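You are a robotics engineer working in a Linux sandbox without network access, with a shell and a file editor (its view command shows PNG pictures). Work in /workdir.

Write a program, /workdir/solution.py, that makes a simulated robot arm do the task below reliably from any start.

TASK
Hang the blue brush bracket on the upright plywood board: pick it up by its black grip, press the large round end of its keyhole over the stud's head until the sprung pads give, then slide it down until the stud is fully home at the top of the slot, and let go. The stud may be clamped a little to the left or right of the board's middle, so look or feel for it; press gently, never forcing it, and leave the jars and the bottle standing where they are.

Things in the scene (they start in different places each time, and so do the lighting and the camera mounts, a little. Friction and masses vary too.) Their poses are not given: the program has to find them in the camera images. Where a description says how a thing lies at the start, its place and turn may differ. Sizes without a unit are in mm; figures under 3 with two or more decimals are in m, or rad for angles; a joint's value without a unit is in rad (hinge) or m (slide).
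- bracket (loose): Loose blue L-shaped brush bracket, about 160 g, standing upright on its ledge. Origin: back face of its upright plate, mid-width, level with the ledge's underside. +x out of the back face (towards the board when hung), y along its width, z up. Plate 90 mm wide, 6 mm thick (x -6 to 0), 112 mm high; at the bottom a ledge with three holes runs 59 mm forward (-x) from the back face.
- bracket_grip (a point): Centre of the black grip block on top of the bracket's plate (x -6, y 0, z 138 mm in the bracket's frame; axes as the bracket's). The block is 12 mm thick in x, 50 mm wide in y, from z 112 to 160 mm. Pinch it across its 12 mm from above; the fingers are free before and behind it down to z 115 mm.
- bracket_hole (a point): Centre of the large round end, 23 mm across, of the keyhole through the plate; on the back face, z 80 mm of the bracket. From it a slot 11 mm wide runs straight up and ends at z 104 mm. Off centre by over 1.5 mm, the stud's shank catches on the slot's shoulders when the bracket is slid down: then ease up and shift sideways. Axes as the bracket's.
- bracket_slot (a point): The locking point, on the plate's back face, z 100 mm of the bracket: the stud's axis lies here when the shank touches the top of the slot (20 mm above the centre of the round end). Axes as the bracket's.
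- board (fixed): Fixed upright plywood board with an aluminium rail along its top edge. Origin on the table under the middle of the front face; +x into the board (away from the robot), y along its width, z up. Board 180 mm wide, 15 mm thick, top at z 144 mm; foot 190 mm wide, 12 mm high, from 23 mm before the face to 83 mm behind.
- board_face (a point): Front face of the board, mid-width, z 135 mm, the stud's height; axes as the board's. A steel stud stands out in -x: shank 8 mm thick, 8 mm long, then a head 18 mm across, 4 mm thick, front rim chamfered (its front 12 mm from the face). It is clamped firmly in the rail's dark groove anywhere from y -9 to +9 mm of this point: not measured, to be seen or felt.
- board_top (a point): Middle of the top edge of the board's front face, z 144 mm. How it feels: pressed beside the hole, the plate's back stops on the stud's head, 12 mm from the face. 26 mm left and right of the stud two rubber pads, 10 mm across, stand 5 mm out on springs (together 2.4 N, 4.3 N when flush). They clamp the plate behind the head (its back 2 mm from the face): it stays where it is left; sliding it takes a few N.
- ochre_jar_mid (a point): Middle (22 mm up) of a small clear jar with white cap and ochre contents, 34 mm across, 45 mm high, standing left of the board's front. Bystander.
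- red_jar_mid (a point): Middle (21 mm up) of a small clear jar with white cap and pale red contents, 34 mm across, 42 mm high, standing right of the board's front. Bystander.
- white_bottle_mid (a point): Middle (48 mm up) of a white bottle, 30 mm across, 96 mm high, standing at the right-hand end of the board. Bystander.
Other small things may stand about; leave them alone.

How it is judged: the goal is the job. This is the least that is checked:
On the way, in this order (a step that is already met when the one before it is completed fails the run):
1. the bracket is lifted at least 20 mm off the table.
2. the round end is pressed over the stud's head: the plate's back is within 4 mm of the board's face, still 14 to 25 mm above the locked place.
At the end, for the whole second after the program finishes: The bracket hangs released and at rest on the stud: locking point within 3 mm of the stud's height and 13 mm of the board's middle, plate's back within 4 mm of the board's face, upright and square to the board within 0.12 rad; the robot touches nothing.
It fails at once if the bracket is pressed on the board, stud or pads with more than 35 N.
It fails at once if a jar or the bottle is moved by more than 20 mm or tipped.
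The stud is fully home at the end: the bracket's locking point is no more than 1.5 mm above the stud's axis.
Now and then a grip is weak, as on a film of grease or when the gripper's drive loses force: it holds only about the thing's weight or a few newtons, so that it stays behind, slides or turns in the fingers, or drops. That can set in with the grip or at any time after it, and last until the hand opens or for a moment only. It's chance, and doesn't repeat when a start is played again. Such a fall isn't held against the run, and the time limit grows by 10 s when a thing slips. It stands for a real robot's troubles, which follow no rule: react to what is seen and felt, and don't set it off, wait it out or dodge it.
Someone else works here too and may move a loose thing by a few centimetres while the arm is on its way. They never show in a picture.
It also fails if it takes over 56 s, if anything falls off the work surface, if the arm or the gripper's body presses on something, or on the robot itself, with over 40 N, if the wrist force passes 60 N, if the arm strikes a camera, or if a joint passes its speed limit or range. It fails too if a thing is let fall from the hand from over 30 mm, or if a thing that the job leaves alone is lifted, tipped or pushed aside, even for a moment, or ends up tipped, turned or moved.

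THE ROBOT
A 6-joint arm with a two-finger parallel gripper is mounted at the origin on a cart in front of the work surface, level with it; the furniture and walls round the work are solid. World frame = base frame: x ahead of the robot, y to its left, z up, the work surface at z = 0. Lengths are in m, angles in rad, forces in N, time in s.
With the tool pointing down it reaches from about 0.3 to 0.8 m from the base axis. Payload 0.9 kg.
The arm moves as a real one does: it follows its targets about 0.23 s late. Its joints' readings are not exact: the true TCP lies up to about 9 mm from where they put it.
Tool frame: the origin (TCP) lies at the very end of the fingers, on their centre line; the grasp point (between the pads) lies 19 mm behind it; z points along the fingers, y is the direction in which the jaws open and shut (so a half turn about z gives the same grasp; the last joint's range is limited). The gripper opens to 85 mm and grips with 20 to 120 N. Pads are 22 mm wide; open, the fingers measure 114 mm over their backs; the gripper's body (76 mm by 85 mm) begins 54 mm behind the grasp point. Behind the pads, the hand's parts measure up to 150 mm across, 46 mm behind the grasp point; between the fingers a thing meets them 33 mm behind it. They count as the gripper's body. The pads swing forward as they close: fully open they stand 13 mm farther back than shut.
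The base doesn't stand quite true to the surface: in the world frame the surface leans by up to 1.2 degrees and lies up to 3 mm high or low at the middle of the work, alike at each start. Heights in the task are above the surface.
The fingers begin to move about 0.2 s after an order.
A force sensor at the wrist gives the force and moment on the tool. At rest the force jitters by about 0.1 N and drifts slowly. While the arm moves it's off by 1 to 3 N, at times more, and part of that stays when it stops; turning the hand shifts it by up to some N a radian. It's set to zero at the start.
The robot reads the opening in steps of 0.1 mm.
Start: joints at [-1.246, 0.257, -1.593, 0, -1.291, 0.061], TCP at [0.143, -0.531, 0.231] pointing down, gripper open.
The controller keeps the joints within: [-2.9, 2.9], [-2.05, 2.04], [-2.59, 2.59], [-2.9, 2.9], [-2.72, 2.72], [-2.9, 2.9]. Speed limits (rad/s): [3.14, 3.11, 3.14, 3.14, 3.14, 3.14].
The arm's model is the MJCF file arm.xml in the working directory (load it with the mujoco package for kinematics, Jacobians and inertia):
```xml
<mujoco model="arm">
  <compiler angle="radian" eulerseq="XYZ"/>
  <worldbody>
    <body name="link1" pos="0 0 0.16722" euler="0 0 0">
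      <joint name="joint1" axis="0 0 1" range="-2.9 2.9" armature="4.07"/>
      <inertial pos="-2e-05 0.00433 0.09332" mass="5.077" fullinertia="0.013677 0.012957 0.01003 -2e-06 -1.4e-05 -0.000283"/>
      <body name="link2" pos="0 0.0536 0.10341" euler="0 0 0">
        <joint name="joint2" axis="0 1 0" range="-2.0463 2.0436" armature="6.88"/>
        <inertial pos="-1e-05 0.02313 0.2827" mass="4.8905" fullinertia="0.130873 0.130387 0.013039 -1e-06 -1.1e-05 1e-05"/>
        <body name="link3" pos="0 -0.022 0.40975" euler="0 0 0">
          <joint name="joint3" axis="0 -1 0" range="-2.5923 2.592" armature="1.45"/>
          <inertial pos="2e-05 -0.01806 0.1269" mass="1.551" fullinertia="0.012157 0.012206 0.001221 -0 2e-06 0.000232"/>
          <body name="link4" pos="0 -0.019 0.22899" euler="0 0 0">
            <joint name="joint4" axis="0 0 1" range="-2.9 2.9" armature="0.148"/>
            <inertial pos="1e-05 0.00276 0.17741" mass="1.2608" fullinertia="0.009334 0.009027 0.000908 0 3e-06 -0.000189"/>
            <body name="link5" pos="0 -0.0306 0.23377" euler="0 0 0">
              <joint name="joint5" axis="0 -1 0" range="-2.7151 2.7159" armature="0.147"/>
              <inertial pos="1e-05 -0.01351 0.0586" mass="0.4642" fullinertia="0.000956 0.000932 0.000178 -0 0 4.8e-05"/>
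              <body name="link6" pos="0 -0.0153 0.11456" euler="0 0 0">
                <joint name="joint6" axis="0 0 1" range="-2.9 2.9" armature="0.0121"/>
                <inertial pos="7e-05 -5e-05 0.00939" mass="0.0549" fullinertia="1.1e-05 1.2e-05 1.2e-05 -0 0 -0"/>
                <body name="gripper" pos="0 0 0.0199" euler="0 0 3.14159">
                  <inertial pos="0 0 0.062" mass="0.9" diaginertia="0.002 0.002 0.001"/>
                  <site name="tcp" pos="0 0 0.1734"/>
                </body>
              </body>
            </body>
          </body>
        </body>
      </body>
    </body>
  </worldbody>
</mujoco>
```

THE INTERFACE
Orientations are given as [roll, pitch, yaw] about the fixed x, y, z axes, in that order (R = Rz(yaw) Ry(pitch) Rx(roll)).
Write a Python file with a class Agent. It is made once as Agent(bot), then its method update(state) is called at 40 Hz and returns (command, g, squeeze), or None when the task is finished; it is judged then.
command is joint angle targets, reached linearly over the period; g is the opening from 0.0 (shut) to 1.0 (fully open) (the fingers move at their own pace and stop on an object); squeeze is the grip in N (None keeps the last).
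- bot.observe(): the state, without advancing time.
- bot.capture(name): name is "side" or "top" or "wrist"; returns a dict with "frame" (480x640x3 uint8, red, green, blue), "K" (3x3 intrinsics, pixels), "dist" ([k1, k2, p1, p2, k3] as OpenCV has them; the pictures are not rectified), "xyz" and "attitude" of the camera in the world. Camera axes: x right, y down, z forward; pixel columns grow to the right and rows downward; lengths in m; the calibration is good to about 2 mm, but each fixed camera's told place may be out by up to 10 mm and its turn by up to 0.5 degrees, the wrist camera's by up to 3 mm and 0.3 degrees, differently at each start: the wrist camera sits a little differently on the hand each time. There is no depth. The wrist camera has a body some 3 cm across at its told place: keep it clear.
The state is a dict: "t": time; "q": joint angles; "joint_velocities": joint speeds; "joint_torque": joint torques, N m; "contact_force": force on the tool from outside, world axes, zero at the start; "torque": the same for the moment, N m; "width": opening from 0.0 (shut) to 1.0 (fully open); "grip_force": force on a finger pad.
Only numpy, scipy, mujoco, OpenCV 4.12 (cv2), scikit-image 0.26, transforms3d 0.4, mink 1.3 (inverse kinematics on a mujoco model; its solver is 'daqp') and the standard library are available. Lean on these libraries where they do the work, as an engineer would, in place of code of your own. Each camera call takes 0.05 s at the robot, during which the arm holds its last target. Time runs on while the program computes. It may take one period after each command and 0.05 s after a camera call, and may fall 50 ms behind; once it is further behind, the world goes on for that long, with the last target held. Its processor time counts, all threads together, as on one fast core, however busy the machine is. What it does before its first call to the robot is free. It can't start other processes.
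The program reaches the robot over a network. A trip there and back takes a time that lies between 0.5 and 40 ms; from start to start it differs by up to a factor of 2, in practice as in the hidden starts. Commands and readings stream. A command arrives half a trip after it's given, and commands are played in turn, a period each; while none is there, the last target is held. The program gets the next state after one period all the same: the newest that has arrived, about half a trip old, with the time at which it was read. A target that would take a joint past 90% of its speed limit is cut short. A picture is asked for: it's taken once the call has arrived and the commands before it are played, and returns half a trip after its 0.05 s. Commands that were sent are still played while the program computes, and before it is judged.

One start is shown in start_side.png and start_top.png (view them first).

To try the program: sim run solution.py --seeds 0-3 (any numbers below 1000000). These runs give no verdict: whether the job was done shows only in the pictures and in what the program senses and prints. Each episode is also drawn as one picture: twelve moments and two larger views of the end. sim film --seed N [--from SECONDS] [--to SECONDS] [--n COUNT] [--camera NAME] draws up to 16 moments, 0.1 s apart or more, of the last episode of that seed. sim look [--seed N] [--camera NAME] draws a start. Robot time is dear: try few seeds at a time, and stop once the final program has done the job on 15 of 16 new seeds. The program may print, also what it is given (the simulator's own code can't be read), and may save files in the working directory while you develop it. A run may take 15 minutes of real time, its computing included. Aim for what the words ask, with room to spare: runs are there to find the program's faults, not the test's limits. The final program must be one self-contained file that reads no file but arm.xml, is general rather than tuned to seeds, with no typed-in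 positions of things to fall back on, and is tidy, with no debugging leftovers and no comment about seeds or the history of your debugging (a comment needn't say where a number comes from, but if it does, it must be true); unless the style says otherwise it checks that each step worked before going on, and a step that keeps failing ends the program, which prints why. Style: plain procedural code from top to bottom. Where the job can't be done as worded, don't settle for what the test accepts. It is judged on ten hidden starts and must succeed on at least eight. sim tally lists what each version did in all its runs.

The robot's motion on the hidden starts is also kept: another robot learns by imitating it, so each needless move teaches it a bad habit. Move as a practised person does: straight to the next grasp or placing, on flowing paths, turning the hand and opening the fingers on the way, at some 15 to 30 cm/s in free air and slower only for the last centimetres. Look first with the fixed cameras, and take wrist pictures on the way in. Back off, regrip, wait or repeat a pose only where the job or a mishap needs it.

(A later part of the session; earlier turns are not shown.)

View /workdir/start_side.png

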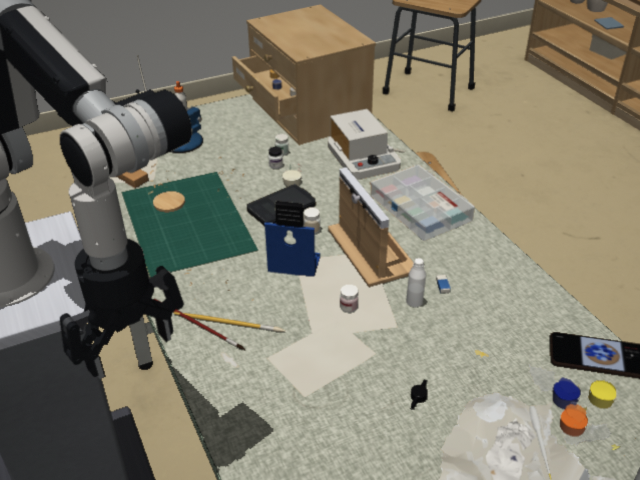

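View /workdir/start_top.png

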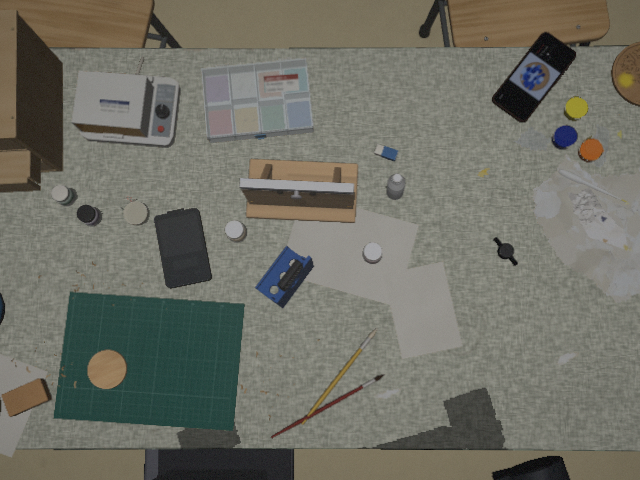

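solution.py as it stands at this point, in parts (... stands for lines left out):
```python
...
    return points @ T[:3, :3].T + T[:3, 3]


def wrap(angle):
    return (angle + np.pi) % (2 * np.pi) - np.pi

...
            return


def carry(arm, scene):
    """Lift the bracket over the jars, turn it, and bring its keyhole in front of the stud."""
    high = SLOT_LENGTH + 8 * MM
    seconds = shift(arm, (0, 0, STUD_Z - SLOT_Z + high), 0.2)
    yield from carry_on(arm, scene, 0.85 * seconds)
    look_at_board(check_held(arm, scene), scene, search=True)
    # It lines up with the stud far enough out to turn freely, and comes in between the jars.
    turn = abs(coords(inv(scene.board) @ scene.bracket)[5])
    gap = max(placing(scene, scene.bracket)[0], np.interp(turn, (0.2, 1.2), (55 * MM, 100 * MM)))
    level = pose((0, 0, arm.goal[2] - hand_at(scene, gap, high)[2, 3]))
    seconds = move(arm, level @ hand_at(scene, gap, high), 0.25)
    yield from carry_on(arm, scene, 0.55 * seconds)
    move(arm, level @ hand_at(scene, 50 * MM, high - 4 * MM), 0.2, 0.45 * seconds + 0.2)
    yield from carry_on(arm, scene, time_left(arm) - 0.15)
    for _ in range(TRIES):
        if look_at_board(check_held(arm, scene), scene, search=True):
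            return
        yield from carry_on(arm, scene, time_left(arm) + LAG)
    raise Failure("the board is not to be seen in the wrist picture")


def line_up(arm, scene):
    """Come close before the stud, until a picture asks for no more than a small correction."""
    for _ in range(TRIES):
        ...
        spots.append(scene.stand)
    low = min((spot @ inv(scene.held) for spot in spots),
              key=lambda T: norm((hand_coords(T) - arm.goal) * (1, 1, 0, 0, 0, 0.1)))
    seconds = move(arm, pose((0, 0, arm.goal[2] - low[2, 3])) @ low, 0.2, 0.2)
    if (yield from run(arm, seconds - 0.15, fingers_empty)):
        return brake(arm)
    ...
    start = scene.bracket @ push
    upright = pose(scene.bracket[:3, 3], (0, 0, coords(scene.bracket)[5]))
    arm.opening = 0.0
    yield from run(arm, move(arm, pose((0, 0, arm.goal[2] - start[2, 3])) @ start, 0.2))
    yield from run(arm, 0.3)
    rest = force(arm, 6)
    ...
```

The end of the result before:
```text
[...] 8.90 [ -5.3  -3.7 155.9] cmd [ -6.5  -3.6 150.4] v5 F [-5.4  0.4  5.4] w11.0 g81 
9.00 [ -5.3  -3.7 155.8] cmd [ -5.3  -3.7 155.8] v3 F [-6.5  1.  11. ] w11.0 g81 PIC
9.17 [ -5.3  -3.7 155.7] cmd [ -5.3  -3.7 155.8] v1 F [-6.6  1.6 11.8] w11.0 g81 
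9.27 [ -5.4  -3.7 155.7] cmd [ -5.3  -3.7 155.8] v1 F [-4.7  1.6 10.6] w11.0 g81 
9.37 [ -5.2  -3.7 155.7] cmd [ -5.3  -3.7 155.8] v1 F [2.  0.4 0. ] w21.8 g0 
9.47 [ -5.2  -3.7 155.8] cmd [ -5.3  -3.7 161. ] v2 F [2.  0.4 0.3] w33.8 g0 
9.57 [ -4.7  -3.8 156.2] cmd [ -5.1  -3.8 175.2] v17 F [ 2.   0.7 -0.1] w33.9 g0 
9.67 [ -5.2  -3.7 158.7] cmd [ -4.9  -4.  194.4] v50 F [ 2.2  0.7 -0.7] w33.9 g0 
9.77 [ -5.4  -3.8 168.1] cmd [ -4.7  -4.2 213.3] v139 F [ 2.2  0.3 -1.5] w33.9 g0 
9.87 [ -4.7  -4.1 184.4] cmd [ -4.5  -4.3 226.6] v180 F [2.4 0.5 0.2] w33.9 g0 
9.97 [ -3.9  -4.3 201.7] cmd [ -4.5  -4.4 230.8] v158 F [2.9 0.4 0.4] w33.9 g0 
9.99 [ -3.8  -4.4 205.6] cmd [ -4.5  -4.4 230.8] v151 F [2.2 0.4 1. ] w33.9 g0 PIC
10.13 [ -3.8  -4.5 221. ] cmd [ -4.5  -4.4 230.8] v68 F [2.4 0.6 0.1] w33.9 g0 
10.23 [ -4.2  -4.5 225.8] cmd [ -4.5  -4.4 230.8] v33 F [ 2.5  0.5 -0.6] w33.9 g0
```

```bash
cd /workdir; python - <<'E'
s=open('solution.py').read()
a=s.index("def carry(");b=s.index("def line_up")
s=s[:a]+'''def carry(arm, scene):
    """Lift the bracket over the jars, turn it, and bring its keyhole in front of the stud."""
    lift = shift(arm, (0, 0, STUD_Z - HOLE_Z + 8 * MM), 0.2)
    yield from carry_on(arm, scene, 0.55 * lift)
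    # It lines up with the stud far enough out to turn freely, and then comes in between the jars.
    turn = abs(coords(inv(scene.board) @ scene.bracket)[5])
    gap = max(placing(scene, scene.bracket)[0], np.interp(turn, (0.2, 1.2), (55 * MM, 100 * MM)))
    across = move(arm, at_level(hand_at(scene, gap, SLOT_LENGTH), arm.goal[2]), 0.25, 0.6)
    yield from carry_on(arm, scene, 0.3 * lift)
    look_at_board(check_held(arm, scene), scene, search=True)
    yield from carry_on(arm, scene, 0.55 * across - 0.3 * lift)
    move(arm, at_level(hand_at(scene, 50 * MM, SLOT_LENGTH), arm.goal[2] - 4 * MM), 0.2, 0.45 * across + 0.2)
    yield from carry_on(arm, scene, time_left(arm) - 0.15)
    for _ in range(TRIES):
        if look_at_board(check_held(arm, scene), scene, search=True):
            return
        yield from carry_on(arm, scene, time_left(arm) + LAG)
    raise Failure("the board is not to be seen in the wrist picture")


'''+s[b:]
s=s.replace('''def wrap(angle):''','''def at_level(T, z):
    """T moved straight up or down to this height."""
    return pose((0, 0, z - T[2, 3])) @ T


def wrap(angle):''')
s=s.replace("pose((0, 0, arm.goal[2] - low[2, 3])) @ low","at_level(low, arm.goal[2])").replace("pose((0, 0, arm.goal[2] - start[2, 3])) @ start","at_level(start, arm.goal[2])")
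open('solution.py','w').write(s)
E
sed -n 1,480p solution.py
```

```bash
cd /workdir; sed -n '480,$p' solution.py
```

```text
"""Hang the blue brush bracket on the stud of the plywood board.

The top camera finds bracket and board roughly. The wrist camera then measures both by
fitting their outlines to its pictures; as it sees the two in the same picture, the errors
of the arm and of the camera's mount cancel. Pressing and sliding are ended by feel.

Units are m, rad, N and s, but the shapes are written in mm. Poses are 4x4 matrices. The
"hand" frame is the tool frame turned over: origin at the fingertips, z up, jaws along y.
"""
from collections import deque
from types import SimpleNamespace

import cv2
import mink
import mujoco
import numpy as np
from numpy.linalg import inv, norm
from scipy.spatial import ConvexHull
from scipy.spatial.transform import Rotation

MM = 0.001
PERIOD = 1 / 40
LAG = 0.23                  # how late the arm follows its targets
SPEED = 0.30                # top speed in free air
TURN_RATE = 2.0             # top rate of turning the hand
WRIST_RANGE = 2.6           # how far the last joint is planned to turn
SQUEEZE = 80.0
FULL_OPENING = 85 * MM
NARROW_OPENING = 22 * MM
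FINGER_THICKNESS = 14.5 * MM
HOVER = 75 * MM             # height above the grasp at which the fingers are clear of the grip
PRESS = 7.0                 # force on the board; the pads need 4.3 N of it
TRIES = 4

GRASP = np.array([-6, 0, 122]) * MM     # the fingertips in the bracket's frame
HOLE_Z, SLOT_Z, STUD_Z = 80 * MM, 100 * MM, 135 * MM
SLOT_LENGTH = SLOT_Z - HOLE_Z
HEAD_FRONT = 12 * MM                    # from the board's face


class Failure(Exception):
    """The job cannot be finished; the message says why."""


class Slip(Exception):
    """The bracket is not firmly in the fingers; the message says how that showed."""


# ------------------------------------------------------------------ poses

def pose(xyz=(0, 0, 0), rpy=(0, 0, 0)):
    T = np.eye(4)
    T[:3, :3] = Rotation.from_euler("xyz", rpy).as_matrix()
    T[:3, 3] = xyz
    return T


def coords(T):
    """[x, y, z, roll, pitch, yaw] of a pose."""
    return np.r_[T[:3, 3], Rotation.from_matrix(T[:3, :3]).as_euler("xyz")]


def apply(T, points):
    return points @ T[:3, :3].T + T[:3, 3]


def at_level(T, z):
    """T moved straight up or down to this height."""
    return pose((0, 0, z - T[2, 3])) @ T


def wrap(angle):
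    return (angle + np.pi) % (2 * np.pi) - np.pi


# ------------------------------------------------------------------ shapes
# Things are sets of convex solids. Sizes that the task leaves out (the ledge's holes, lip
# and cheeks, the rail's depth, rounded edges) were measured in wrist pictures.

TABLE, BLUE, BLACK, WOOD, RAIL_TOP, RAIL, STEEL = range(7)
COLOURS = np.array([(140, 140, 125), (35, 70, 135), (14, 14, 14), (140, 110, 70),
                    (180, 180, 185), (65, 65, 68), (120, 118, 125)])
CIRCLE = np.array([(np.cos(a), np.sin(a)) for a in np.arange(16) * np.pi / 8])


def solid(corners, colour, on_stud=False):
    corners = np.unique(corners, axis=0) * MM
    faces = np.unique(ConvexHull(corners).equations.round(7), axis=0)
    return SimpleNamespace(corners=corners, faces=faces, colour=colour, on_stud=on_stud)


def block(xs, ys, zs, colour, bevel=0.0):
    box = np.array([(x, y, z) for x in xs for y in ys for z in zs])
    inward = np.sign(box.mean(0) - box)
    return solid(np.vstack([box + bevel * inward * (1 - axis) for axis in np.eye(3)]), colour)


def peg(rings, y, colour):
    """A round part along x at the stud's height, which moves with the stud; rings are (x, radius)."""
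    return solid([(x, y + r * c, STUD_Z / MM + r * s) for x, r in rings for c, s in CIRCLE], colour, True)


BRACKET = SimpleNamespace(
    solids=[block((-6, 0), (-45, 45), (0, 112), BLUE),
            block((-59, 0), (-45, 45), (0, 6), BLUE),
            block((-59, -55.5), (-45, 45), (0, 11), BLUE),
            block((-23, 0), (41, 45), (0, 34), BLUE),
            block((-23, 0), (-45, -41), (0, 34), BLUE),
            block((-12, 0), (-25, 25), (113.5, 160), BLACK, bevel=2.6)],
    holes=np.array([(-31, y, 6, 8) for y in (-28, 0, 28)]) * MM,    # x, y, top, radius
    centre=np.array([0, 0, HOLE_Z]))
BOARD = SimpleNamespace(
    solids=[block((-22.2, 81.7), (-95, 95), (0, 12), WOOD),
            block((0, 15), (-90, 90), (12, 127), WOOD),
            block((0, 15), (-90.3, 90.3), (127, 143.9), RAIL),
            block((0, 15), (-90.3, 90.3), (143.9, 144), RAIL_TOP),
            peg([(0, 4), (-8, 4)], 0, STEEL),
            peg([(-8, 9), (-10.5, 9), (-12, 7.5)], 0, STEEL),
            peg([(0, 4.8), (-4.5, 4.8)], -26, BLACK),
            peg([(0, 4.8), (-4.5, 4.8)], 26, BLACK)],
    holes=[],
    centre=np.array([0, 0, STUD_Z]))
HAND_IN_PICTURE = np.array([(0, 479), (190, 320), (255, 272), (450, 272), (560, 325), (639, 375), (639, 479)])


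# ------------------------------------------------------------------ seeing

# How far off a guessed pose may be: three shifts, then three turns.
ROUGH = (0.02, 0.02, 0.001, 0.005, 0.005, 0.2)      # on the table, for a fixed camera
LOOSE = (0.01, 0.01, 0.01, 0.03, 0.03, 0.1)         # first seen by the wrist camera
CLOSE = (0.002, 0.002, 0.002, 0.01, 0.01, 0.02)     # seen by the wrist camera a moment ago
IN_HAND = (0.003, 0.00015, 0.003, 0.02, 0.02, 0.02)     # between the pads, where it tends to slide down

# Turns at which the bracket is sought. After a drop it may lean forward on the board's foot, or back on its face.
SAME_TURN = [(0, 0, yaw) for yaw in (0, -0.15, 0.15)]
ANY_TURN = [(0, 0, yaw) for yaw in np.arange(32) * np.pi / 16]
LEANING = [(0, pitch, yaw) for pitch in (-0.2, 0.25, 0.4, 0.55, 0.7, 0.85) for yaw in np.arange(-5, 6) * 0.15]


def photograph(bot, name):
    """A picture with its calibration; `clear` marks the pixels that do not show the hand."""
    raw = bot.capture(name)
    rgb = cv2.GaussianBlur(raw["frame"].astype(np.float32), (0, 0), 0.6)
    rgb = np.maximum(rgb - np.float32(np.percentile(rgb[::8, ::8], 2) - 10), 0)     # take off the veil of glare
    clear = np.zeros(rgb.shape[:2], np.uint8)
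    clear[3:-3, 3:-3] = 1
    if name == "wrist":
        hand = cv2.fillPoly(np.zeros_like(clear), [HAND_IN_PICTURE], 1)
        dark = cv2.inRange(rgb, (0, 0, 0), (float(np.median(rgb[440::4, 280:420:4])) + 18,) * 3)
        clear[cv2.dilate(hand & dark, np.ones((7, 7))) > 0] = 0
        cv2.fillPoly(clear, [HAND_IN_PICTURE + (0, 35)], 0)
    camera = pose(raw["xyz"], raw["attitude"])
    return SimpleNamespace(rgb=rgb, clear=clear, K=raw["K"], dist=raw["dist"],
                           camera=camera, view=inv(camera), eye=camera[:3, 3])


def project(shot, T, points):
    """Pixels of points given in the frame T."""
    seen = apply(shot.view @ T, points)
    flat = np.clip(seen[:, :2] / np.maximum(seen[:, 2:], 0.01), -2, 2)
    flat *= 1 + shot.dist[0] * (flat ** 2).sum(1, keepdims=True)
    return flat * np.diag(shot.K)[:2] + shot.K[:2, 2]


def rays(shot, pixels):
    """World directions of pixels, scaled to unit depth."""
    flat = cv2.undistortPoints(np.reshape(pixels, (-1, 1, 2)).astype(float), shot.K, shot.dist)[:, 0]
    return np.c_[flat, np.ones(len(flat))] @ shot.camera[:3, :3].T


def at_height(shot, pixels, z):
    along = rays(shot, pixels)
    return shot.eye + along * (z - shot.eye[2]) / along[:, 2:]


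def sample(image, pixels, how=cv2.INTER_LINEAR):
    return cv2.remap(image, pixels.astype(np.float32), None, how)


def tint(rgb):
    """Log colour with most of the brightness taken out, so that shadows count little."""
    return np.log(rgb + np.float32(20)) @ (np.eye(3, dtype=np.float32) - np.float32(0.8 / 3))


def hull(shot, T, points):
    """Those of the points that lie on their outline in the picture, in order."""
    return points[cv2.convexHull(project(shot, T, points).astype(np.float32), returnPoints=False)[:, 0]]


def first_hit(thing, stud, eye, along):
    """Colour and depth of what rays from the eye meet first, in the thing's frame."""
    colour, depth = np.full(len(along), TABLE), np.full(len(along), np.inf)
    for part in thing.solids:
        normals, offsets = part.faces[:, :3], part.faces[:, 3]
        rate = normals @ along.T + 1e-12
        cross = -(normals @ (eye - [0, stud * part.on_stud, 0]) + offsets)[:, None] / rate
        enter = (cross * (rate < 0)).max(0)
        hit = (enter < (cross + 1e18 * (rate < 0)).min(0)) & (enter < depth)
        spot = eye + enter[:, None] * along
        for x, y, top, radius in thing.holes:
            hit &= (np.hypot(spot[:, 0] - x, spot[:, 1] - y) > radius) | (spot[:, 2] > top + MM)
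        colour[hit], depth[hit] = part.colour, enter[hit]
    return colour, depth


def outline(shot, thing, T, stud, spacing, board=None):
    """Points where the picture should change colour if the thing stands at T.

    Returns the points, their outward normals in the picture, the change of tint from outside
    to inside (divided by its squared size), and which of the points move with the stud.
    If the board's pose is given, points that it hides are left out.
    """
    eye = apply(inv(T), shot.eye)
    loops = [(part.corners + [0, stud * part.on_stud, 0], 1, part.colour, part.on_stud) for part in thing.solids]
    for x, y, top, radius in thing.holes:
        near_side = CIRCLE @ (eye[:2] - [x, y]) > 0
        loops.append((np.c_[[x, y] + radius * CIRCLE, top * near_side], -1, BLUE, False))
    rows = []
    for corners, side, colour, on_stud in loops:
        loop = hull(shot, T, corners)
        loop = np.vstack([loop, loop[:1]])
        steps = np.diff(project(shot, T, loop), axis=0)
        lengths = norm(steps, axis=1) + 1e-9
        run = np.r_[0, np.cumsum(lengths)]
        where = np.arange(1, run[-1], spacing / 2 if on_stud else spacing)
        k = np.searchsorted(run, where) - 1
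        points = loop[k] + ((where - run[k]) / lengths[k])[:, None] * (loop[k + 1] - loop[k])
        normals = side * steps[k, ::-1] * [1, -1] / lengths[k, None]
        rows.append(np.c_[points, normals, np.tile([colour, on_stud], (len(k), 1))])
    rows = np.vstack(rows)
    if len(rows):
        rows = rows[sample(shot.clear, project(shot, T, rows[:, :3])[None], cv2.INTER_NEAREST)[0] > 0]
    if not len(rows):
        return [], [], [], []
    points, normals, colour = rows[:, :3], rows[:, 3:5], rows[:, 5].astype(int)
    pixels = project(shot, T, points)
    inside, _ = first_hit(thing, stud, eye, rays(shot, pixels - 1.5 * normals) @ T[:3, :3])
    beside = rays(shot, pixels + 0.15 * normals)
    outside, depth = first_hit(thing, stud, eye, beside @ T[:3, :3])
    if board is not None:
        depth = np.minimum(depth, first_hit(BOARD, 0.0, apply(inv(board), shot.eye), beside @ board[:3, :3])[1])
    keep = (inside == colour) & (outside != colour) & (depth > apply(shot.view @ T, points)[:, 2] - 1.5 * MM)
    keep &= (colour != RAIL) & (outside != RAIL) | (colour != WOOD) & (outside != WOOD)    # moves with the light
    change = tint(COLOURS[colour[keep]]) - tint(COLOURS[outside[keep]])
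    return points[keep], normals[keep], change / (change ** 2).sum(1, keepdims=True), rows[keep, 6]


def find_edges(shot, pixels, normals, change, reach):
    """Distance along each normal to the expected change of colour, and how clear it is (0 to 1)."""
    span = np.arange(-reach - 2.5, reach + 2.6, 0.5)
    line = pixels[:, None] + span[:, None] * normals[:, None]
    sideways = (normals[:, ::-1] * [1, -1])[:, None]
    rgb = sum(sample(shot.rgb, line + d * sideways) for d in (-1, 0, 1)) / 3
    likeness = (tint(rgb) @ change[:, :, None])[..., 0]
    drop = likeness[:, 3:-7] - likeness[:, 7:-3]
    best = np.argmax(drop * (1 - 0.3 * (span[5:-5] / reach) ** 2), axis=1)
    row = np.arange(len(best))
    # The edge's exact place follows from how the colours of its two sides mix across it. A fourth,
    # constant channel lets brightness decide where the two differ little in hue.
    mix = rgb[row[:, None], best[:, None] + np.arange(11)].astype(float)
    mix = np.dstack([mix, np.broadcast_to(0.8 * mix.mean((1, 2))[:, None] + 1, mix.shape[:2])])
    sides = mix[:, [0, -1]]
    shares = np.linalg.solve(sides @ sides.mT + 1e-3 * np.eye(2), sides @ mix.mT)
    inside = shares[:, 0] / np.maximum(shares.sum(1), 0.1)
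    distance = span[best] + 0.5 * (np.clip(inside, 0, 1).sum(1) - 0.5)
    return distance, np.clip((drop[row, best] - 0.04) / 0.15, 0, 1)


def fit(shot, thing, guess, spread, reaches, stud=0.0, stud_spread=1e-6, board=None):
    """Pull a guessed pose onto the picture's edges, looking `reaches` pixels far in turn.

    `spread` is how far off the guess may be: three shifts and three turns in the thing's frame.
    Returns the pose, the stud's offset and the share of the outline that was found.
    """
    def posed(v):
        return guess @ pose(thing.centre + v[:3], v[3:6]) @ pose(-thing.centre)

    v = np.zeros(7)
    prior = np.diag(np.r_[spread, stud_spread] ** -2.0)
    for reach in reaches:
        T = posed(v)
        points, normals, change, on_stud = outline(shot, thing, T, stud + v[6], 3 if reach < 3 else 5, board)
        if len(points) < 20:
            return guess, stud, 0.0
        pixels = project(shot, T, points)
        distance, clarity = find_edges(shot, pixels, normals, change, reach)
        nudged = [project(shot, posed(v + d), points + np.outer(on_stud, [0, d[6], 0])) for d in 1e-5 * np.eye(7)]
        slopes = ((nudged - pixels) * normals).sum(2).T / 1e-5
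        step = np.zeros(7)
        for scale in np.geomspace(reach, max(0.7, reach / 6), 6):
            weighted = slopes.T * clarity / (1 + ((distance - slopes @ step) / scale) ** 2) ** 2
            step = np.linalg.solve(weighted @ slopes + prior, weighted @ distance - prior @ v)
        v += step
    return posed(v), stud + v[6], np.mean((clarity > 0.3) & (abs(distance - slopes @ step) < 1.2))


def shift_onto_edges(shot, thing, T, stud, reach):
    """T after the level shift, within reach, that puts its outline on the clearest edges."""
    points, normals, change, _ = outline(shot, thing, T, stud, 10)
    if len(points) < 20:
        return T
    grid = np.arange(-reach, reach + MM, 2 * MM)
    shifts = np.array([(x, y) for x in grid for y in grid])
    pixels = project(shot, T, points)
    slopes = np.array([project(shot, pose(d) @ T, points) - pixels for d in MM * np.eye(3)[:2]]) / MM
    moved = pixels + np.tensordot(shifts, slopes, 1)
    tints = tint(cv2.GaussianBlur(shot.rgb, (0, 0), 1.2))
    drop = sample(tints, moved - 3 * normals) - sample(tints, moved + 3 * normals)
    score = np.clip(np.einsum("spc,pc->sp", drop, change), -0.7, 0.7).sum(1)
    return pose([*shifts[np.argmax(score)], 0]) @ T


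def paint_bracket(shot, T, grip=0, shrink=1):
    """The bracket's silhouette: 1 where it is blue, and `grip` where it is black."""
    image = np.zeros(np.array(shot.clear.shape) // shrink, np.uint8)
    for part in BRACKET.solids:
        corners = (16 / shrink * project(shot, T, part.corners)).astype(np.int32)
        cv2.fillConvexPoly(image, cv2.convexHull(corners), 1 if part.colour == BLUE else grip, shift=4)
    return image & shot.clear[::shrink, ::shrink]


def centroid(mask):
    moments = cv2.moments(mask)
    return np.array([moments["m10"], moments["m01"]]) / max(moments["m00"], 1)


def blue_patches(shot):
    """The large patches of blue in a picture, at half size, the largest first."""
    red, green, blue = cv2.split(shot.rgb[::2, ::2])
    mask = (blue - np.maximum(red, green) > 0.06 * (red + green + blue + 40)) & (shot.clear[::2, ::2] > 0)
    mask = cv2.medianBlur(mask.astype(np.uint8), 3)
    _, labels = cv2.connectedComponents(cv2.dilate(mask, np.ones((5, 5))))
    areas = np.bincount(labels[mask > 0], minlength=1)
    return [mask & (labels == k) for k in np.argsort(-areas)[:3] if areas[k] > max(areas.max() / 3, 50)]


def overlap(shot, T, patch):
    drawn = paint_bracket(shot, T, shrink=2)
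    return np.count_nonzero(drawn & patch) / max(np.count_nonzero(drawn | patch), 1)


def find_standing_bracket(shot, guess, turns, spread, board=None):
    """The bracket standing at one of these turns (roll, pitch, yaw) from the guess; None if it isn't seen so."""
    height = guess[2, 3] + 20 * MM
    for patch in blue_patches(shot):
        middle = at_height(shot, 2 * centroid(patch), height)[0]
        offset = (middle - apply(guess, np.array([-20, 0, 20]) * MM)) * (1, 1, 0)
        poses = []
        for turn in turns:
            T = guess @ pose(rpy=turn)
            for _ in range(2):      # shift the silhouette onto the patch
                drawn = paint_bracket(shot, pose(offset) @ T, shrink=2)
                if drawn.any():
                    offset = offset + middle - at_height(shot, 2 * centroid(drawn), height)[0]
            poses.append(pose(offset) @ T)
        best = max(poses, key=lambda T: overlap(shot, T, patch))
        T, _, found = fit(shot, BRACKET, best, spread, (8, 5, 3, 2), board=board)
        if found > 0.75 and overlap(shot, T, patch) > 0.45:
            return T
    return None


def find_board(shot):
    """The board in the top picture, sought among wood-coloured patches of its foot's size."""
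    red, green, blue = cv2.split(shot.rgb)
    warmth = cv2.GaussianBlur((red - blue) / (red + green + blue + 20), (0, 0), 1)
    wood = (warmth > np.median(warmth[::4, ::4]) + 0.04).astype(np.uint8)
    wood = cv2.morphologyEx(wood, cv2.MORPH_OPEN, np.ones((5, 5)))
    wood = cv2.morphologyEx(wood, cv2.MORPH_CLOSE, np.ones((17, 17)))
    guesses = []
    for contour in cv2.findContours(wood, cv2.RETR_EXTERNAL, cv2.CHAIN_APPROX_SIMPLE)[0]:
        (x, y), (a, b), degrees = cv2.minAreaRect(at_height(shot, contour, 12 * MM)[:, :2].astype(np.float32))
        yaw = np.radians(degrees) + (np.pi / 2 if a > b else 0)
        if np.cos(yaw - np.arctan2(y, x)) < 0:
            yaw += np.pi
        misfit = abs(min(a, b) - 106 * MM) + abs(max(a, b) - 190 * MM)
        guesses.append((misfit, pose((x, y, 0), (0, 0, yaw)) @ pose((-30 * MM, 0, 0))))
    for _, T in sorted(guesses, key=lambda entry: entry[0])[:3]:
        T = shift_onto_edges(shot, BOARD, T, 0.0, 16 * MM)
        T, stud, found = fit(shot, BOARD, T, ROUGH, (6, 4, 2.5), 0.0, 9 * MM)
        if found > 0.6:
            return T, stud
    raise Failure("the board is not to be seen in the top picture")


# ------------------------------------------------------------------ moving
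# The hand's target is a sum of smooth moves. A move may start before the last has ended,
# which rounds corners and lets a picture correct a move that is under way.

TURN_OVER = pose(rpy=(np.pi, 0, 0))


def hand_now(arm):
    arm.reading.update(arm.state["q"])
    return arm.reading.get_transform_frame_to_world("tcp", "site").as_matrix() @ TURN_OVER


def hand_coords(T):
    """Coordinates of a hand pose, with the yaw that the last joint reaches without a full turn."""
    x = coords(T)
    bearing = np.arctan2(x[1], x[0])
    x[5] = bearing + wrap(x[5] - bearing)
    return x


def goal_pose(arm):
    return pose(arm.goal[:3], arm.goal[3:])


def move(arm, hand, speed=SPEED, least=0.3):
    """Start a move from the present goal to this hand pose; returns how long it takes."""
    goal = hand_coords(hand)
    step = goal - arm.goal
    seconds = max(np.pi / 2 * norm(step[:3]) / speed, np.pi / 2 * norm(step[3:]) / TURN_RATE, least)
    arm.moves.append((step, arm.clock, seconds))
    arm.goal = goal
    return seconds


def shift(arm, by, speed=SPEED, least=0.3):
    return move(arm, pose(by) @ goal_pose(arm), speed, least)


def time_left(arm):
    return max([start + seconds - arm.clock for _, start, seconds in arm.moves], default=0.0)


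def target(arm, clock):
    return arm.goal - sum(step * (1 + np.cos(np.pi * min((clock - start) / seconds, 1))) / 2
                          for step, start, seconds in arm.moves)


def brake(arm, seconds=0.15):
    """Drop all moves and slow to a stop."""
    x = target(arm, arm.clock)
    step = (target(arm, arm.clock + PERIOD) - x) / PERIOD * 4 * seconds / np.pi
    arm.goal, arm.moves = x + step / 2, [(step, arm.clock - seconds, 2 * seconds)]


def halt(arm):
    """Drop all moves and stay where the hand is now, which takes the load off a contact."""
    arm.goal, arm.moves = hand_coords(hand_now(arm)), []


def tick(arm):
    """Send one period's command."""
    arm.clock += PERIOD
    arm.moves = [(step, start, seconds) for step, start, seconds in arm.moves if start + seconds > arm.clock]
    x = target(arm, arm.clock)
    arm.task.set_target(mink.SE3.from_matrix(pose(x[:3], x[3:]) @ TURN_OVER))
    for _ in range(2):
        arm.solution.integrate_inplace(mink.solve_ik(arm.solution, [arm.task], 1.0, "daqp", 1e-6), 1.0)
    if norm(arm.task.compute_error(arm.solution)) > 0.005:
        raise Failure("the hand's path leaves the arm's reach")
    yield arm.solution.q.copy(), arm.opening / FULL_OPENING, SQUEEZE
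    arm.forces.append(np.array(arm.state["contact_force"]))


def force(arm, samples=2):
    return np.mean(list(arm.forces)[-samples:], axis=0)


def width(arm):
    return arm.state["width"] * FULL_OPENING


def fingers_empty(arm):
    return width(arm) < 8 * MM


def grip_weak(arm):
    return arm.state["grip_force"] < SQUEEZE / 2


def run(arm, seconds, until=None):
    """Let the moves run on for a while; stops early and returns True once `until(arm)` holds."""
    for _ in range(round(seconds / PERIOD)):
        yield from tick(arm)
        if until and until(arm):
            return True
```

```text
            return True
    return False


def close_fingers(arm):
    arm.opening = 0.0
    yield from run(arm, 1.2, lambda arm: arm.state["grip_force"] > 0.8 * SQUEEZE and width(arm) < 14 * MM)


def open_fingers(arm, opening):
    arm.opening = opening
    if not (yield from run(arm, 1.5, lambda arm: width(arm) > min(opening - 2 * MM, 24 * MM))):
        raise Failure("the fingers do not open")


def start_arm(bot):
    model = mujoco.MjModel.from_xml_path("arm.xml")
    arm = SimpleNamespace(bot=bot, state=None, reading=mink.Configuration(model), solution=mink.Configuration(model),
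                          task=mink.FrameTask("tcp", "site", position_cost=1.0, orientation_cost=1.0),
                          clock=0.0, moves=[], opening=FULL_OPENING, forces=deque(maxlen=8))
    arm.state = bot.observe()
    arm.solution.update(arm.state["q"])
    halt(arm)
    arm.hand_in_camera = photograph(bot, "wrist").view @ hand_now(arm)
    return arm


# ------------------------------------------------------------------ what is where
# `scene` holds the poses of board and bracket, the stud's offset along the board, `held`
# (the bracket's pose in the hand) and `stand` (its pose where it last stood on the table).
# At the board, the bracket's place is told by its gap from the face, its rise above the
# locked place and how far it is aside of the stud.

def say(arm, text):
    print(f"{arm.state['t']:5.1f} s  {text}")


def bracket_at(scene, gap, rise, aside=0.0):
    return scene.board @ pose((-gap, scene.stud + aside, STUD_Z - SLOT_Z + rise))


def hand_at(scene, gap, rise, aside=0.0):
    return bracket_at(scene, gap, rise, aside) @ inv(scene.held)


def placing(scene, bracket):
    """Gap, rise and aside for a pose of the bracket."""
    x, y, z = apply(inv(scene.board) @ bracket, np.array([0, 0, SLOT_Z]))
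    return -x, z - STUD_Z, y - scene.stud


def placing_now(arm, scene):
    return placing(scene, hand_now(arm) @ scene.held)


def on_stud(scene, most_gap=7 * MM):
    gap, rise, aside = placing(scene, scene.bracket)
    return gap < most_gap and -8 * MM < rise < SLOT_LENGTH + 8 * MM and abs(aside) < 8 * MM


def tilt(T):
    return np.arccos(np.clip(T[2, 2], -1, 1))


def slid_by(before, after):
    """How far the bracket has moved in the plane of its plate from one pose to another."""
    ends = np.array([(0, 0, 40 * MM), GRASP])
    return norm((apply(inv(before) @ after, ends) - ends)[:, 1:], axis=1).max()


def raised_in_view(shot, thing, T, dz):
    """T moved along the line of sight to the thing's centre, so that it is dz higher and looks the same."""
    sight = apply(T, thing.centre) - shot.eye
    return pose(sight * dz / (sight @ T[:3, 2])) @ T


def survey(arm):
    top = photograph(arm.bot, "top")
    bracket = find_standing_bracket(top, pose(), ANY_TURN, ROUGH)
    if bracket is None:
        raise Failure("no standing bracket is to be seen in the top picture")
    board, stud = find_board(top)
    return SimpleNamespace(board=board, stud=stud, board_measured=False,
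                           bracket=bracket, stand=bracket, held=None, rest=None)


def look_at_standing(arm, scene):
    """Measure the standing bracket; returns how far its grip is from where it was thought (inf if unseen)."""
    shot = photograph(arm.bot, "wrist")
    upright = pose(scene.bracket[:3, 3], (0, 0, coords(scene.bracket)[5]))
    for guess, turns in ((scene.bracket, SAME_TURN), (upright, ANY_TURN), (upright, LEANING)):
        bracket = find_standing_bracket(shot, guess, turns, LOOSE, scene.board)
        if bracket is not None:
            off = norm(apply(bracket, GRASP) - apply(scene.bracket, GRASP))
            scene.bracket = scene.stand = bracket
            return off
    return np.inf


def look_near(shot, scene, guess):
    """Measure the bracket near a guess, from which it may have slid or swung; returns whether it was found."""
    bracket, _, found = fit(shot, BRACKET, guess, IN_HAND, (8, 4, 2.5, 2), board=scene.board)
    for patch in blue_patches(shot)[:1] if found < 0.85 else []:
        slid = [guess @ pose(GRASP + [0, 0, z], (roll, 0, 0)) @ pose(-GRASP)
                for z in np.arange(-32, 17, 8) * MM for roll in np.arange(-4, 5) * 0.1]
        guess = max(slid, key=lambda T: overlap(shot, T, patch))
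        other, _, other_found = fit(shot, BRACKET, guess, LOOSE, (8, 5, 3, 2), board=scene.board)
        if other_found > found + 0.05:
            bracket, found = other, other_found
    if found > 0.7:
        scene.bracket = bracket
    return found > 0.7


def look_at_held(arm, scene):
    """Measure the bracket in the hand; returns the picture and how far the bracket has slid (inf if unseen)."""
    shot = photograph(arm.bot, "wrist")
    hand = shot.camera @ arm.hand_in_camera
    expected = hand @ scene.held
    if not look_near(shot, scene, expected):
        return shot, np.inf
    slide = slid_by(expected, scene.bracket)
    if slide < 2.5 * MM:        # no more than the camera's doubt about depth
        scene.bracket = raised_in_view(shot, BRACKET, scene.bracket, expected[2, 3] - scene.bracket[2, 3])
    scene.held = inv(hand) @ scene.bracket
    return shot, slide


def check_held(arm, scene):
    """Take a wrist picture, in which the bracket must sit still and straight in the fingers."""
    shot, slide = look_at_held(arm, scene)
    if slide == np.inf:
        raise Slip("the bracket is not to be seen in the fingers")
    if slide > 4 * MM:
        raise Slip(f"the bracket has slid {slide / MM:.0f} mm in the fingers")
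    if abs(inv(scene.held)[2, 3] - GRASP[2]) > 7 * MM or tilt(scene.held) > 0.08:
        raise Slip("the bracket sits badly in the fingers")
    return shot


def look_at_board(shot, scene, search):
    """Measure board and stud past the bracket, seeking them first if `search`; returns whether they were found."""
    shot.clear[cv2.dilate(paint_bracket(shot, scene.bracket, grip=1), np.ones((9, 9))) > 0] = 0
    column, row = project(shot, scene.board, BOARD.centre[None])[0]
    if not (60 < column < 580 and 40 < row < 310):
        return False
    if search:
        guess = shift_onto_edges(shot, BOARD, scene.board, scene.stud, 30 * MM)
        board, stud, found = fit(shot, BOARD, guess, LOOSE, (10, 5, 2.5), scene.stud, 2 * MM)
    else:
        board, stud, found = fit(shot, BOARD, scene.board, CLOSE, (6, 2.5, 2), scene.stud, 1 * MM)
    if found < 0.6:
        return False
    # The table that the bracket stood on gives the board's height better than the picture does.
    table = (inv(board) @ scene.stand)[2, 3]
    if abs(table) < 7 * MM:
        board = raised_in_view(shot, BOARD, board, table)
    scene.board, scene.stud, scene.board_measured = board, stud, True
    return True


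# ------------------------------------------------------------------ the steps

def choose_grasp(arm, scene):
    """The hand's pose in the bracket's frame, the way round that turns the hand least and stays in range."""
    options = []
    for turn in (-np.pi / 2, np.pi / 2):
        grasp = pose(GRASP, (0, 0, turn))
        stops = [hand_coords(T @ grasp) for T in (scene.bracket, bracket_at(scene, 0, 0))]
        wrist = max(abs(x[5] - np.arctan2(x[1], x[0])) for x in stops)
        turning = abs(stops[0][5] - arm.goal[5]) + abs(stops[1][5] - stops[0][5])
        options.append((turning + 100 * max(wrist - WRIST_RANGE, 0), grasp))
    return min(options, key=lambda entry: entry[0])[1]


def room_behind_grip(scene):
    """The widest opening at which a finger passes between the grip and the stud's head."""
    distance = -apply(inv(scene.board) @ scene.bracket, GRASP)[0]
    return 2 * (distance - HEAD_FRONT - FINGER_THICKNESS - 4 * MM)


def opening_for(scene):
    """As wide as there is room for, since someone may yet move the bracket."""
    return np.clip(room_behind_grip(scene), NARROW_OPENING, FULL_OPENING)


def rise_clear(arm, scene):
    """Start a move straight up until the fingers are above a standing bracket; returns how long it takes."""
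    return shift(arm, (0, 0, max(scene.stand[2, 3] + GRASP[2] + HOVER - arm.goal[2], 0)), 0.2)


def go_over_bracket(arm, scene, grasp, lead):
    """Bring the hand over the grip, rising first if it is low; returns `lead` seconds before it is there."""
    over = scene.bracket @ pose((0, 0, HOVER)) @ grasp
    if arm.goal[2] < over[2, 3] - 25 * MM:
        yield from run(arm, 0.7 * rise_clear(arm, scene))
    move(arm, over, SPEED if norm(over[:3, 3] - arm.goal[:3]) > 0.1 else 0.15)
    yield from run(arm, time_left(arm) - lead)


def between_fingers(arm, scene):
    """Whether the open fingers, at their goal, pass on either side of the grip."""
    ends = apply(inv(goal_pose(arm)) @ scene.bracket, GRASP + np.array([(0, -25, 20), (0, 25, 20)]) * MM)
    return abs(ends[:, 1]).max() < arm.opening / 2 - 7 * MM


def descend_on_grip(arm, scene, grasp):
    """Lower the open fingers round the grip, following it by pictures; returns whether they got there."""
    rest = force(arm, 6)
    seconds = 0.45 * move(arm, scene.bracket @ grasp, 0.15)
    for look in range(TRIES):
        if (yield from run(arm, seconds, lambda arm: force(arm)[2] - rest[2] > 12)):
            break
        off = look_at_standing(arm, scene)
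        if off == np.inf or not between_fingers(arm, scene):
            break
        move(arm, scene.bracket @ grasp, 0.1, 0.25)
        if look > 0 and off < 6 * MM:
            return True
        seconds = time_left(arm)
    halt(arm)
    return False


def pick(arm, scene):
    """Reach for the standing bracket and close on its grip."""
    for _ in range(TRIES):
        grasp = choose_grasp(arm, scene)
        off = coords(inv(scene.bracket @ grasp) @ goal_pose(arm))
        if norm(off[:2]) > 5 * MM or norm(off[3:]) > 0.15:
            arm.opening = opening_for(scene)
            yield from go_over_bracket(arm, scene, grasp, 0.3)
            if look_at_standing(arm, scene) == np.inf:
                yield from run(arm, time_left(arm) + LAG)
                find_again(arm, scene)
            grasp = choose_grasp(arm, scene)
            arm.opening = opening_for(scene)
            yield from go_over_bracket(arm, scene, grasp, 0.25)
        if room_behind_grip(scene) < NARROW_OPENING:
            grasp = pose((0, 0, 25 * MM)) @ grasp      # too near the board: keep the fingertips above the stud
        if (yield from descend_on_grip(arm, scene, grasp)):
            yield from close_fingers(arm)
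            scene.held = inv(hand_now(arm)) @ scene.bracket
            if fingers_empty(arm) or grip_weak(arm):
                raise Slip("the fingers have no firm grip")
            return
        say(arm, "the bracket is not where it was seen; reaching again")
        yield from run(arm, rise_clear(arm, scene))
    raise Failure("the fingers do not get round the bracket's grip")


def carry_on(arm, scene, seconds, to_gap=-np.inf):
    """Let the moves run on, for a while or to a gap, as long as the grip holds."""
    for _ in range(round(seconds / PERIOD)):
        yield from tick(arm)
        if grip_weak(arm) and not fingers_empty(arm):
            check_held(arm, scene)
            yield from tick(arm)
        if grip_weak(arm) or fingers_empty(arm):
            raise Slip("the fingers have shut" if fingers_empty(arm) else "the grip has gone weak")
        if placing_now(arm, scene)[0] < to_gap:
            return


def carry(arm, scene):
    """Lift the bracket over the jars, turn it, and bring its keyhole in front of the stud."""
    lift = shift(arm, (0, 0, STUD_Z - HOLE_Z + 8 * MM), 0.2)
    yield from carry_on(arm, scene, 0.55 * lift)
    # It lines up with the stud far enough out to turn freely, and then comes in between the jars.
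    turn = abs(coords(inv(scene.board) @ scene.bracket)[5])
    gap = max(placing(scene, scene.bracket)[0], np.interp(turn, (0.2, 1.2), (55 * MM, 100 * MM)))
    across = move(arm, at_level(hand_at(scene, gap, SLOT_LENGTH), arm.goal[2]), 0.25, 0.6)
    yield from carry_on(arm, scene, 0.3 * lift)
    look_at_board(check_held(arm, scene), scene, search=True)
    yield from carry_on(arm, scene, 0.55 * across - 0.3 * lift)
    move(arm, at_level(hand_at(scene, 50 * MM, SLOT_LENGTH), arm.goal[2] - 4 * MM), 0.2, 0.45 * across + 0.2)
    yield from carry_on(arm, scene, time_left(arm) - 0.15)
    for _ in range(TRIES):
        if look_at_board(check_held(arm, scene), scene, search=True):
            return
        yield from carry_on(arm, scene, time_left(arm) + LAG)
    raise Failure("the board is not to be seen in the wrist picture")


def line_up(arm, scene):
    """Come close before the stud, until a picture asks for no more than a small correction."""
    for _ in range(TRIES):
        move(arm, hand_at(scene, 22 * MM, SLOT_LENGTH), 0.08)
        yield from carry_on(arm, scene, time_left(arm) - 0.05)
        seen = look_at_board(check_held(arm, scene), scene, search=False)
        _, rise, aside = placing(scene, goal_pose(arm) @ scene.held)
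        if seen and np.hypot(rise - SLOT_LENGTH, aside) < 4 * MM:
            return
    raise Failure("the pictures do not agree on where the stud is")


def felt(arm, scene):
    """Force on the hand in the board's axes, from the reading taken in free air before the stud."""
    return (force(arm) - scene.rest) @ scene.board[:3, :3]


def keep_pressing(arm, scene, newtons, gain):
    """Move the goal a little towards the board or away from it, to hold this pressing force."""
    speed = np.clip(gain * (newtons + felt(arm, scene)[0]), -6 * MM, 6 * MM)
    arm.goal[:3] += scene.board[:3, 0] * speed * PERIOD


def press_flush(arm, scene):
    """Press on until the plate stops; returns whether it lies on the board's face, by feel or else by sight."""
    for _ in range(round(3.0 / PERIOD)):
        yield from tick(arm)
        gap, pressing = placing_now(arm, scene)[0], -felt(arm, scene)[0]
        if gap < 3.5 * MM and pressing > PRESS - 1:
            return True
        if (gap > 7 * MM and pressing > PRESS + 3) or gap < -5 * MM or fingers_empty(arm):
            break
        if not arm.moves:
            keep_pressing(arm, scene, PRESS, 1.5 * MM)
    halt(arm)
    return look_at_held(arm, scene)[1] < np.inf and on_stud(scene, 3.5 * MM)


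def press_over_head(arm, scene):
    """Press the keyhole's round end over the stud's head; if the plate stops on the head, try a little beside."""
    for up, aside in np.array([(0, 0), (0, 0), (2.5, 0), (-2.5, 0), (0, 2.5), (0, -2.5)]) * MM:
        yield from line_up(arm, scene)
        move(arm, hand_at(scene, 22 * MM, SLOT_LENGTH + up, aside), 0.05)
        seconds = move(arm, hand_at(scene, 0, SLOT_LENGTH + up, aside), 0.035)
        yield from carry_on(arm, scene, seconds, to_gap=HEAD_FRONT + 4 * MM)
        scene.rest = force(arm, 6)
        # From here on the stud is the best support for the bracket, so even a weak grip goes on.
        if (yield from press_flush(arm, scene)):
            return
        say(arm, "the plate did not reach the board; lining up again")
    raise Failure("the keyhole does not go over the stud's head")


def slide_down(arm, scene):
    """Slide the pressed bracket down until something stops it; returns whether a stop was felt."""
    drag, rises = [4.0], deque(maxlen=5)
    for _ in range(round(6.0 / PERIOD)):
        yield from tick(arm)
        _, sideways, upward = felt(arm, scene)
        rise = placing_now(arm, scene)[1]
        rises.append(rise)
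        stalled = len(rises) == rises.maxlen and rises[0] - rise < 0.4 * MM
        stop = np.clip(np.median(drag) + 4, 7, 13) if rise < 5 * MM else 13
        if upward > (stop if stalled else 18):
            return True
        if rise < -4 * MM or fingers_empty(arm):
            break
        if not stalled:
            drag.append(upward)
        # Once the plate is behind the head it need not be pressed flush. A shoulder of the slot
        # pushes the plate sideways, and the hand gives way to that.
        keep_pressing(arm, scene, PRESS if rise > SLOT_LENGTH - 5 * MM else PRESS - 2.5, 0.7 * MM)
        give = (sideways - np.clip(sideways, -2.5, 2.5)) * 0.8 * MM
        arm.goal[:3] += scene.board[:3, :3] @ [0, give, -np.clip(1.8 * rise, 9 * MM, 30 * MM)] * PERIOD
    return False


def regrip_on_stud(arm, scene):
    """Take a fresh grip of the hanging bracket and press it upright against the board."""
    grasp = inv(scene.held)
    grasp = pose((grasp[0, 3], 0, GRASP[2]), (0, 0, np.copysign(np.pi / 2, coords(grasp)[5])))
    yield from open_fingers(arm, NARROW_OPENING + 8 * MM)
    look_near(photograph(arm.bot, "wrist"), scene, scene.bracket)
    yield from run(arm, move(arm, scene.bracket @ grasp, 0.08) + 2 * LAG)
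    scene.rest = force(arm, 4)
    yield from close_fingers(arm)
    scene.held = inv(hand_now(arm)) @ scene.bracket
    _, rise, aside = placing(scene, scene.bracket)
    yield from run(arm, move(arm, hand_at(scene, 0, rise, aside), 0.03))


def slide_home(arm, scene):
    """Slide until the top of the slot is felt and a picture agrees."""
    for _ in range(TRIES + 1):
        stopped = yield from slide_down(arm, scene)
        sideways = felt(arm, scene)[1]
        halt(arm)
        yield from tick(arm)
        _, slide = look_at_held(arm, scene)
        if slide == np.inf or not on_stud(scene):
            raise Slip("the bracket is not to be seen on the stud")
        _, rise, aside = placing(scene, scene.bracket)
        firm = stopped and slide < 4 * MM
        if firm and rise < 5 * MM:
            return
        # Only a bracket that is well behind the head may be let go for a fresh grip.
        if rise < SLOT_LENGTH - 6 * MM and (grip_weak(arm) or not firm):
            say(arm, f"the fingers slid with the bracket {rise / MM:.0f} mm above home; gripping again")
            yield from regrip_on_stud(arm, scene)
        else:
            say(arm, f"caught {rise / MM:.0f} mm above home; easing up and shifting sideways")
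            eased = hand_at(scene, 0, min(rise + 4 * MM, SLOT_LENGTH), aside + np.copysign(1.2 * MM, sideways))
            yield from run(arm, move(arm, eased, 0.03) + LAG)
        if not (yield from press_flush(arm, scene)):
            raise Slip("the plate no longer lies on the board")
    raise Failure("the bracket does not slide home")


def let_go(arm, scene):
    """Open and rise clear; returns whether a picture shows the bracket hanging straight and at home."""
    yield from open_fingers(arm, NARROW_OPENING + 12 * MM)
    yield from run(arm, shift(arm, (0, 0, HOVER), 0.2))
    seen = look_near(photograph(arm.bot, "wrist"), scene, bracket_at(scene, 2 * MM, 0))
    yield from run(arm, LAG)
    if not seen or not on_stud(scene):
        raise Slip("the bracket is not to be seen hanging")
    return placing(scene, scene.bracket)[1] < 5 * MM and tilt(inv(scene.board) @ scene.bracket) < 0.1


def hang(arm, scene):
    yield from press_over_head(arm, scene)
    for _ in range(2):
        yield from slide_home(arm, scene)
        if (yield from let_go(arm, scene)):
            return
        say(arm, "the bracket hangs, but not straight and at home; gripping again")
        yield from regrip_on_stud(arm, scene)
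    yield from let_go(arm, scene)
    raise Failure("the bracket does not stay at home")


# ------------------------------------------------------------------ after a slip

def set_down(arm, scene):
    """Stand the bracket on the nearer clear spot: where it stood, or between the jars before the board."""
    shot, slide = look_at_held(arm, scene)
    if slide == np.inf:
        scene.bracket = hand_now(arm) @ scene.held
    look_at_board(shot, scene, search=not scene.board_measured)
    if scene.bracket[2, 3] < scene.stand[2, 3] + 3 * MM and slide > 4 * MM:
        return      # it has stayed on the table
    if placing(scene, scene.bracket)[0] < HEAD_FRONT + 2 * MM:
        rest = force(arm)
        seconds = shift(arm, -20 * MM * scene.board[:3, 0], 0.03)
        if (yield from run(arm, seconds, lambda arm: (force(arm) - rest) @ scene.board[:3, 0] > 18)):
            halt(arm)
            yield from open_fingers(arm, NARROW_OPENING + 12 * MM)
            yield from run(arm, shift(arm, (0, 0, HOVER), 0.2) + LAG)
            raise Failure("the bracket is on the stud, but cannot be seen well enough to check it")
    spots = [bracket_at(scene, 55 * MM, SLOT_Z - STUD_Z, -scene.stud)] if scene.board_measured else []
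    if not spots or placing(scene, scene.stand)[0] > 45 * MM:
        spots.append(scene.stand)
    low = min((spot @ inv(scene.held) for spot in spots),
              key=lambda T: norm((hand_coords(T) - arm.goal) * (1, 1, 0, 0, 0, 0.1)))
    seconds = move(arm, at_level(low, arm.goal[2]), 0.2, 0.2)
    if (yield from run(arm, seconds - 0.15, fingers_empty)):
        return brake(arm)
    rest = force(arm, 6)
    for height, speed, lead in ((4 * MM, 0.07, 0.1), (-8 * MM, 0.015, -LAG)):
        seconds = move(arm, pose((0, 0, height)) @ low, speed)
        if (yield from run(arm, seconds - lead, lambda arm: fingers_empty(arm) or force(arm)[2] - rest[2] > 5)):
            break
    halt(arm)


def find_again(arm, scene):
    """Find the bracket on the table, by the wrist camera or else by the fixed ones."""
    if look_at_standing(arm, scene) < np.inf:
        return
    for name in ("side", "top"):
        bracket = find_standing_bracket(photograph(arm.bot, name), pose(), ANY_TURN, ROUGH)
        if bracket is not None:
            scene.bracket = scene.stand = bracket
            return
    raise Failure("the bracket is not to be seen standing; it may have fallen over")


def wait_for_rest(arm, scene):
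    """Find the loose bracket once it has stopped rocking."""
    for _ in range(TRIES):
        if look_at_standing(arm, scene) < 2 * MM:
            return
        yield from run(arm, 0.25)
    find_again(arm, scene)


def stand_up(arm, scene):
    """Right a bracket that leans back, by pushing the raised lip of its ledge down with shut fingers."""
    push = pose(np.array([-54, 0, 9]) * MM, (0, -0.5, 0)) @ pose(rpy=coords(choose_grasp(arm, scene))[3:])
    start = scene.bracket @ push
    upright = pose(scene.bracket[:3, 3], (0, 0, coords(scene.bracket)[5]))
    arm.opening = 0.0
    yield from run(arm, move(arm, at_level(start, arm.goal[2]), 0.2))
    yield from run(arm, 0.3)
    rest = force(arm, 6)
    for hand, speed, lead in ((pose((0, 0, 12 * MM)) @ start, 0.15, 0.1), (upright @ push, 0.04, -2 * LAG)):
        if (yield from run(arm, move(arm, hand, speed) - lead, lambda arm: norm(force(arm) - rest) > 10)):
            break
    halt(arm)
    scene.bracket = upright
    yield from run(arm, rise_clear(arm, scene))
    arm.opening = opening_for(scene)
    yield from go_over_bracket(arm, scene, choose_grasp(arm, scene), -LAG)


def recover(arm, scene):
    """Get the bracket out of the fingers and standing on the table, and find it there."""
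    brake(arm)
    if arm.opening == 0 and not fingers_empty(arm):
        yield from set_down(arm, scene)
    table = scene.stand[2, 3]
    scene.bracket = hand_now(arm) @ scene.held
    scene.bracket[2, 3] = table
    if fingers_empty(arm) or arm.opening > 0:
        yield from run(arm, 0.5 * rise_clear(arm, scene))
    yield from open_fingers(arm, min(opening_for(scene), 40 * MM))
    yield from run(arm, time_left(arm) + 0.1)
    for _ in range(TRIES):
        yield from wait_for_rest(arm, scene)
        if scene.bracket[2, 3] > table + 22 * MM:
            raise Failure("the bracket is neither on the table nor seen at home on the stud")
        lean = coords(scene.bracket)[4]
        if lean < 0.12:
            return
        if lean > 1.0:
            break
        say(arm, "the bracket leans back; standing it up")
        yield from run(arm, rise_clear(arm, scene))
        yield from stand_up(arm, scene)
    raise Failure("the bracket has fallen over and cannot be stood up")


# ------------------------------------------------------------------ the job

def job(arm):
    scene = survey(arm)
    for _ in range(TRIES):
        try:
            yield from pick(arm, scene)
            yield from carry(arm, scene)
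            yield from hang(arm, scene)
        except Slip as why:
            say(arm, f"{why}; picking it up afresh")
            yield from recover(arm, scene)
        else:
            gap, rise, _ = placing(scene, scene.bracket)
            return say(arm, f"the bracket hangs, seen {gap / MM:.1f} mm from the face and {rise / MM:+.1f} mm from home")
    raise Failure("the bracket keeps slipping")


class Agent:
    def __init__(self, bot):
        self.arm = start_arm(bot)
        self.steps = job(self.arm)

    def update(self, state):
        self.arm.state = state
        try:
            return next(self.steps, None)
        except Failure as why:
            say(self.arm, f"giving up: {why}")
            return None
```

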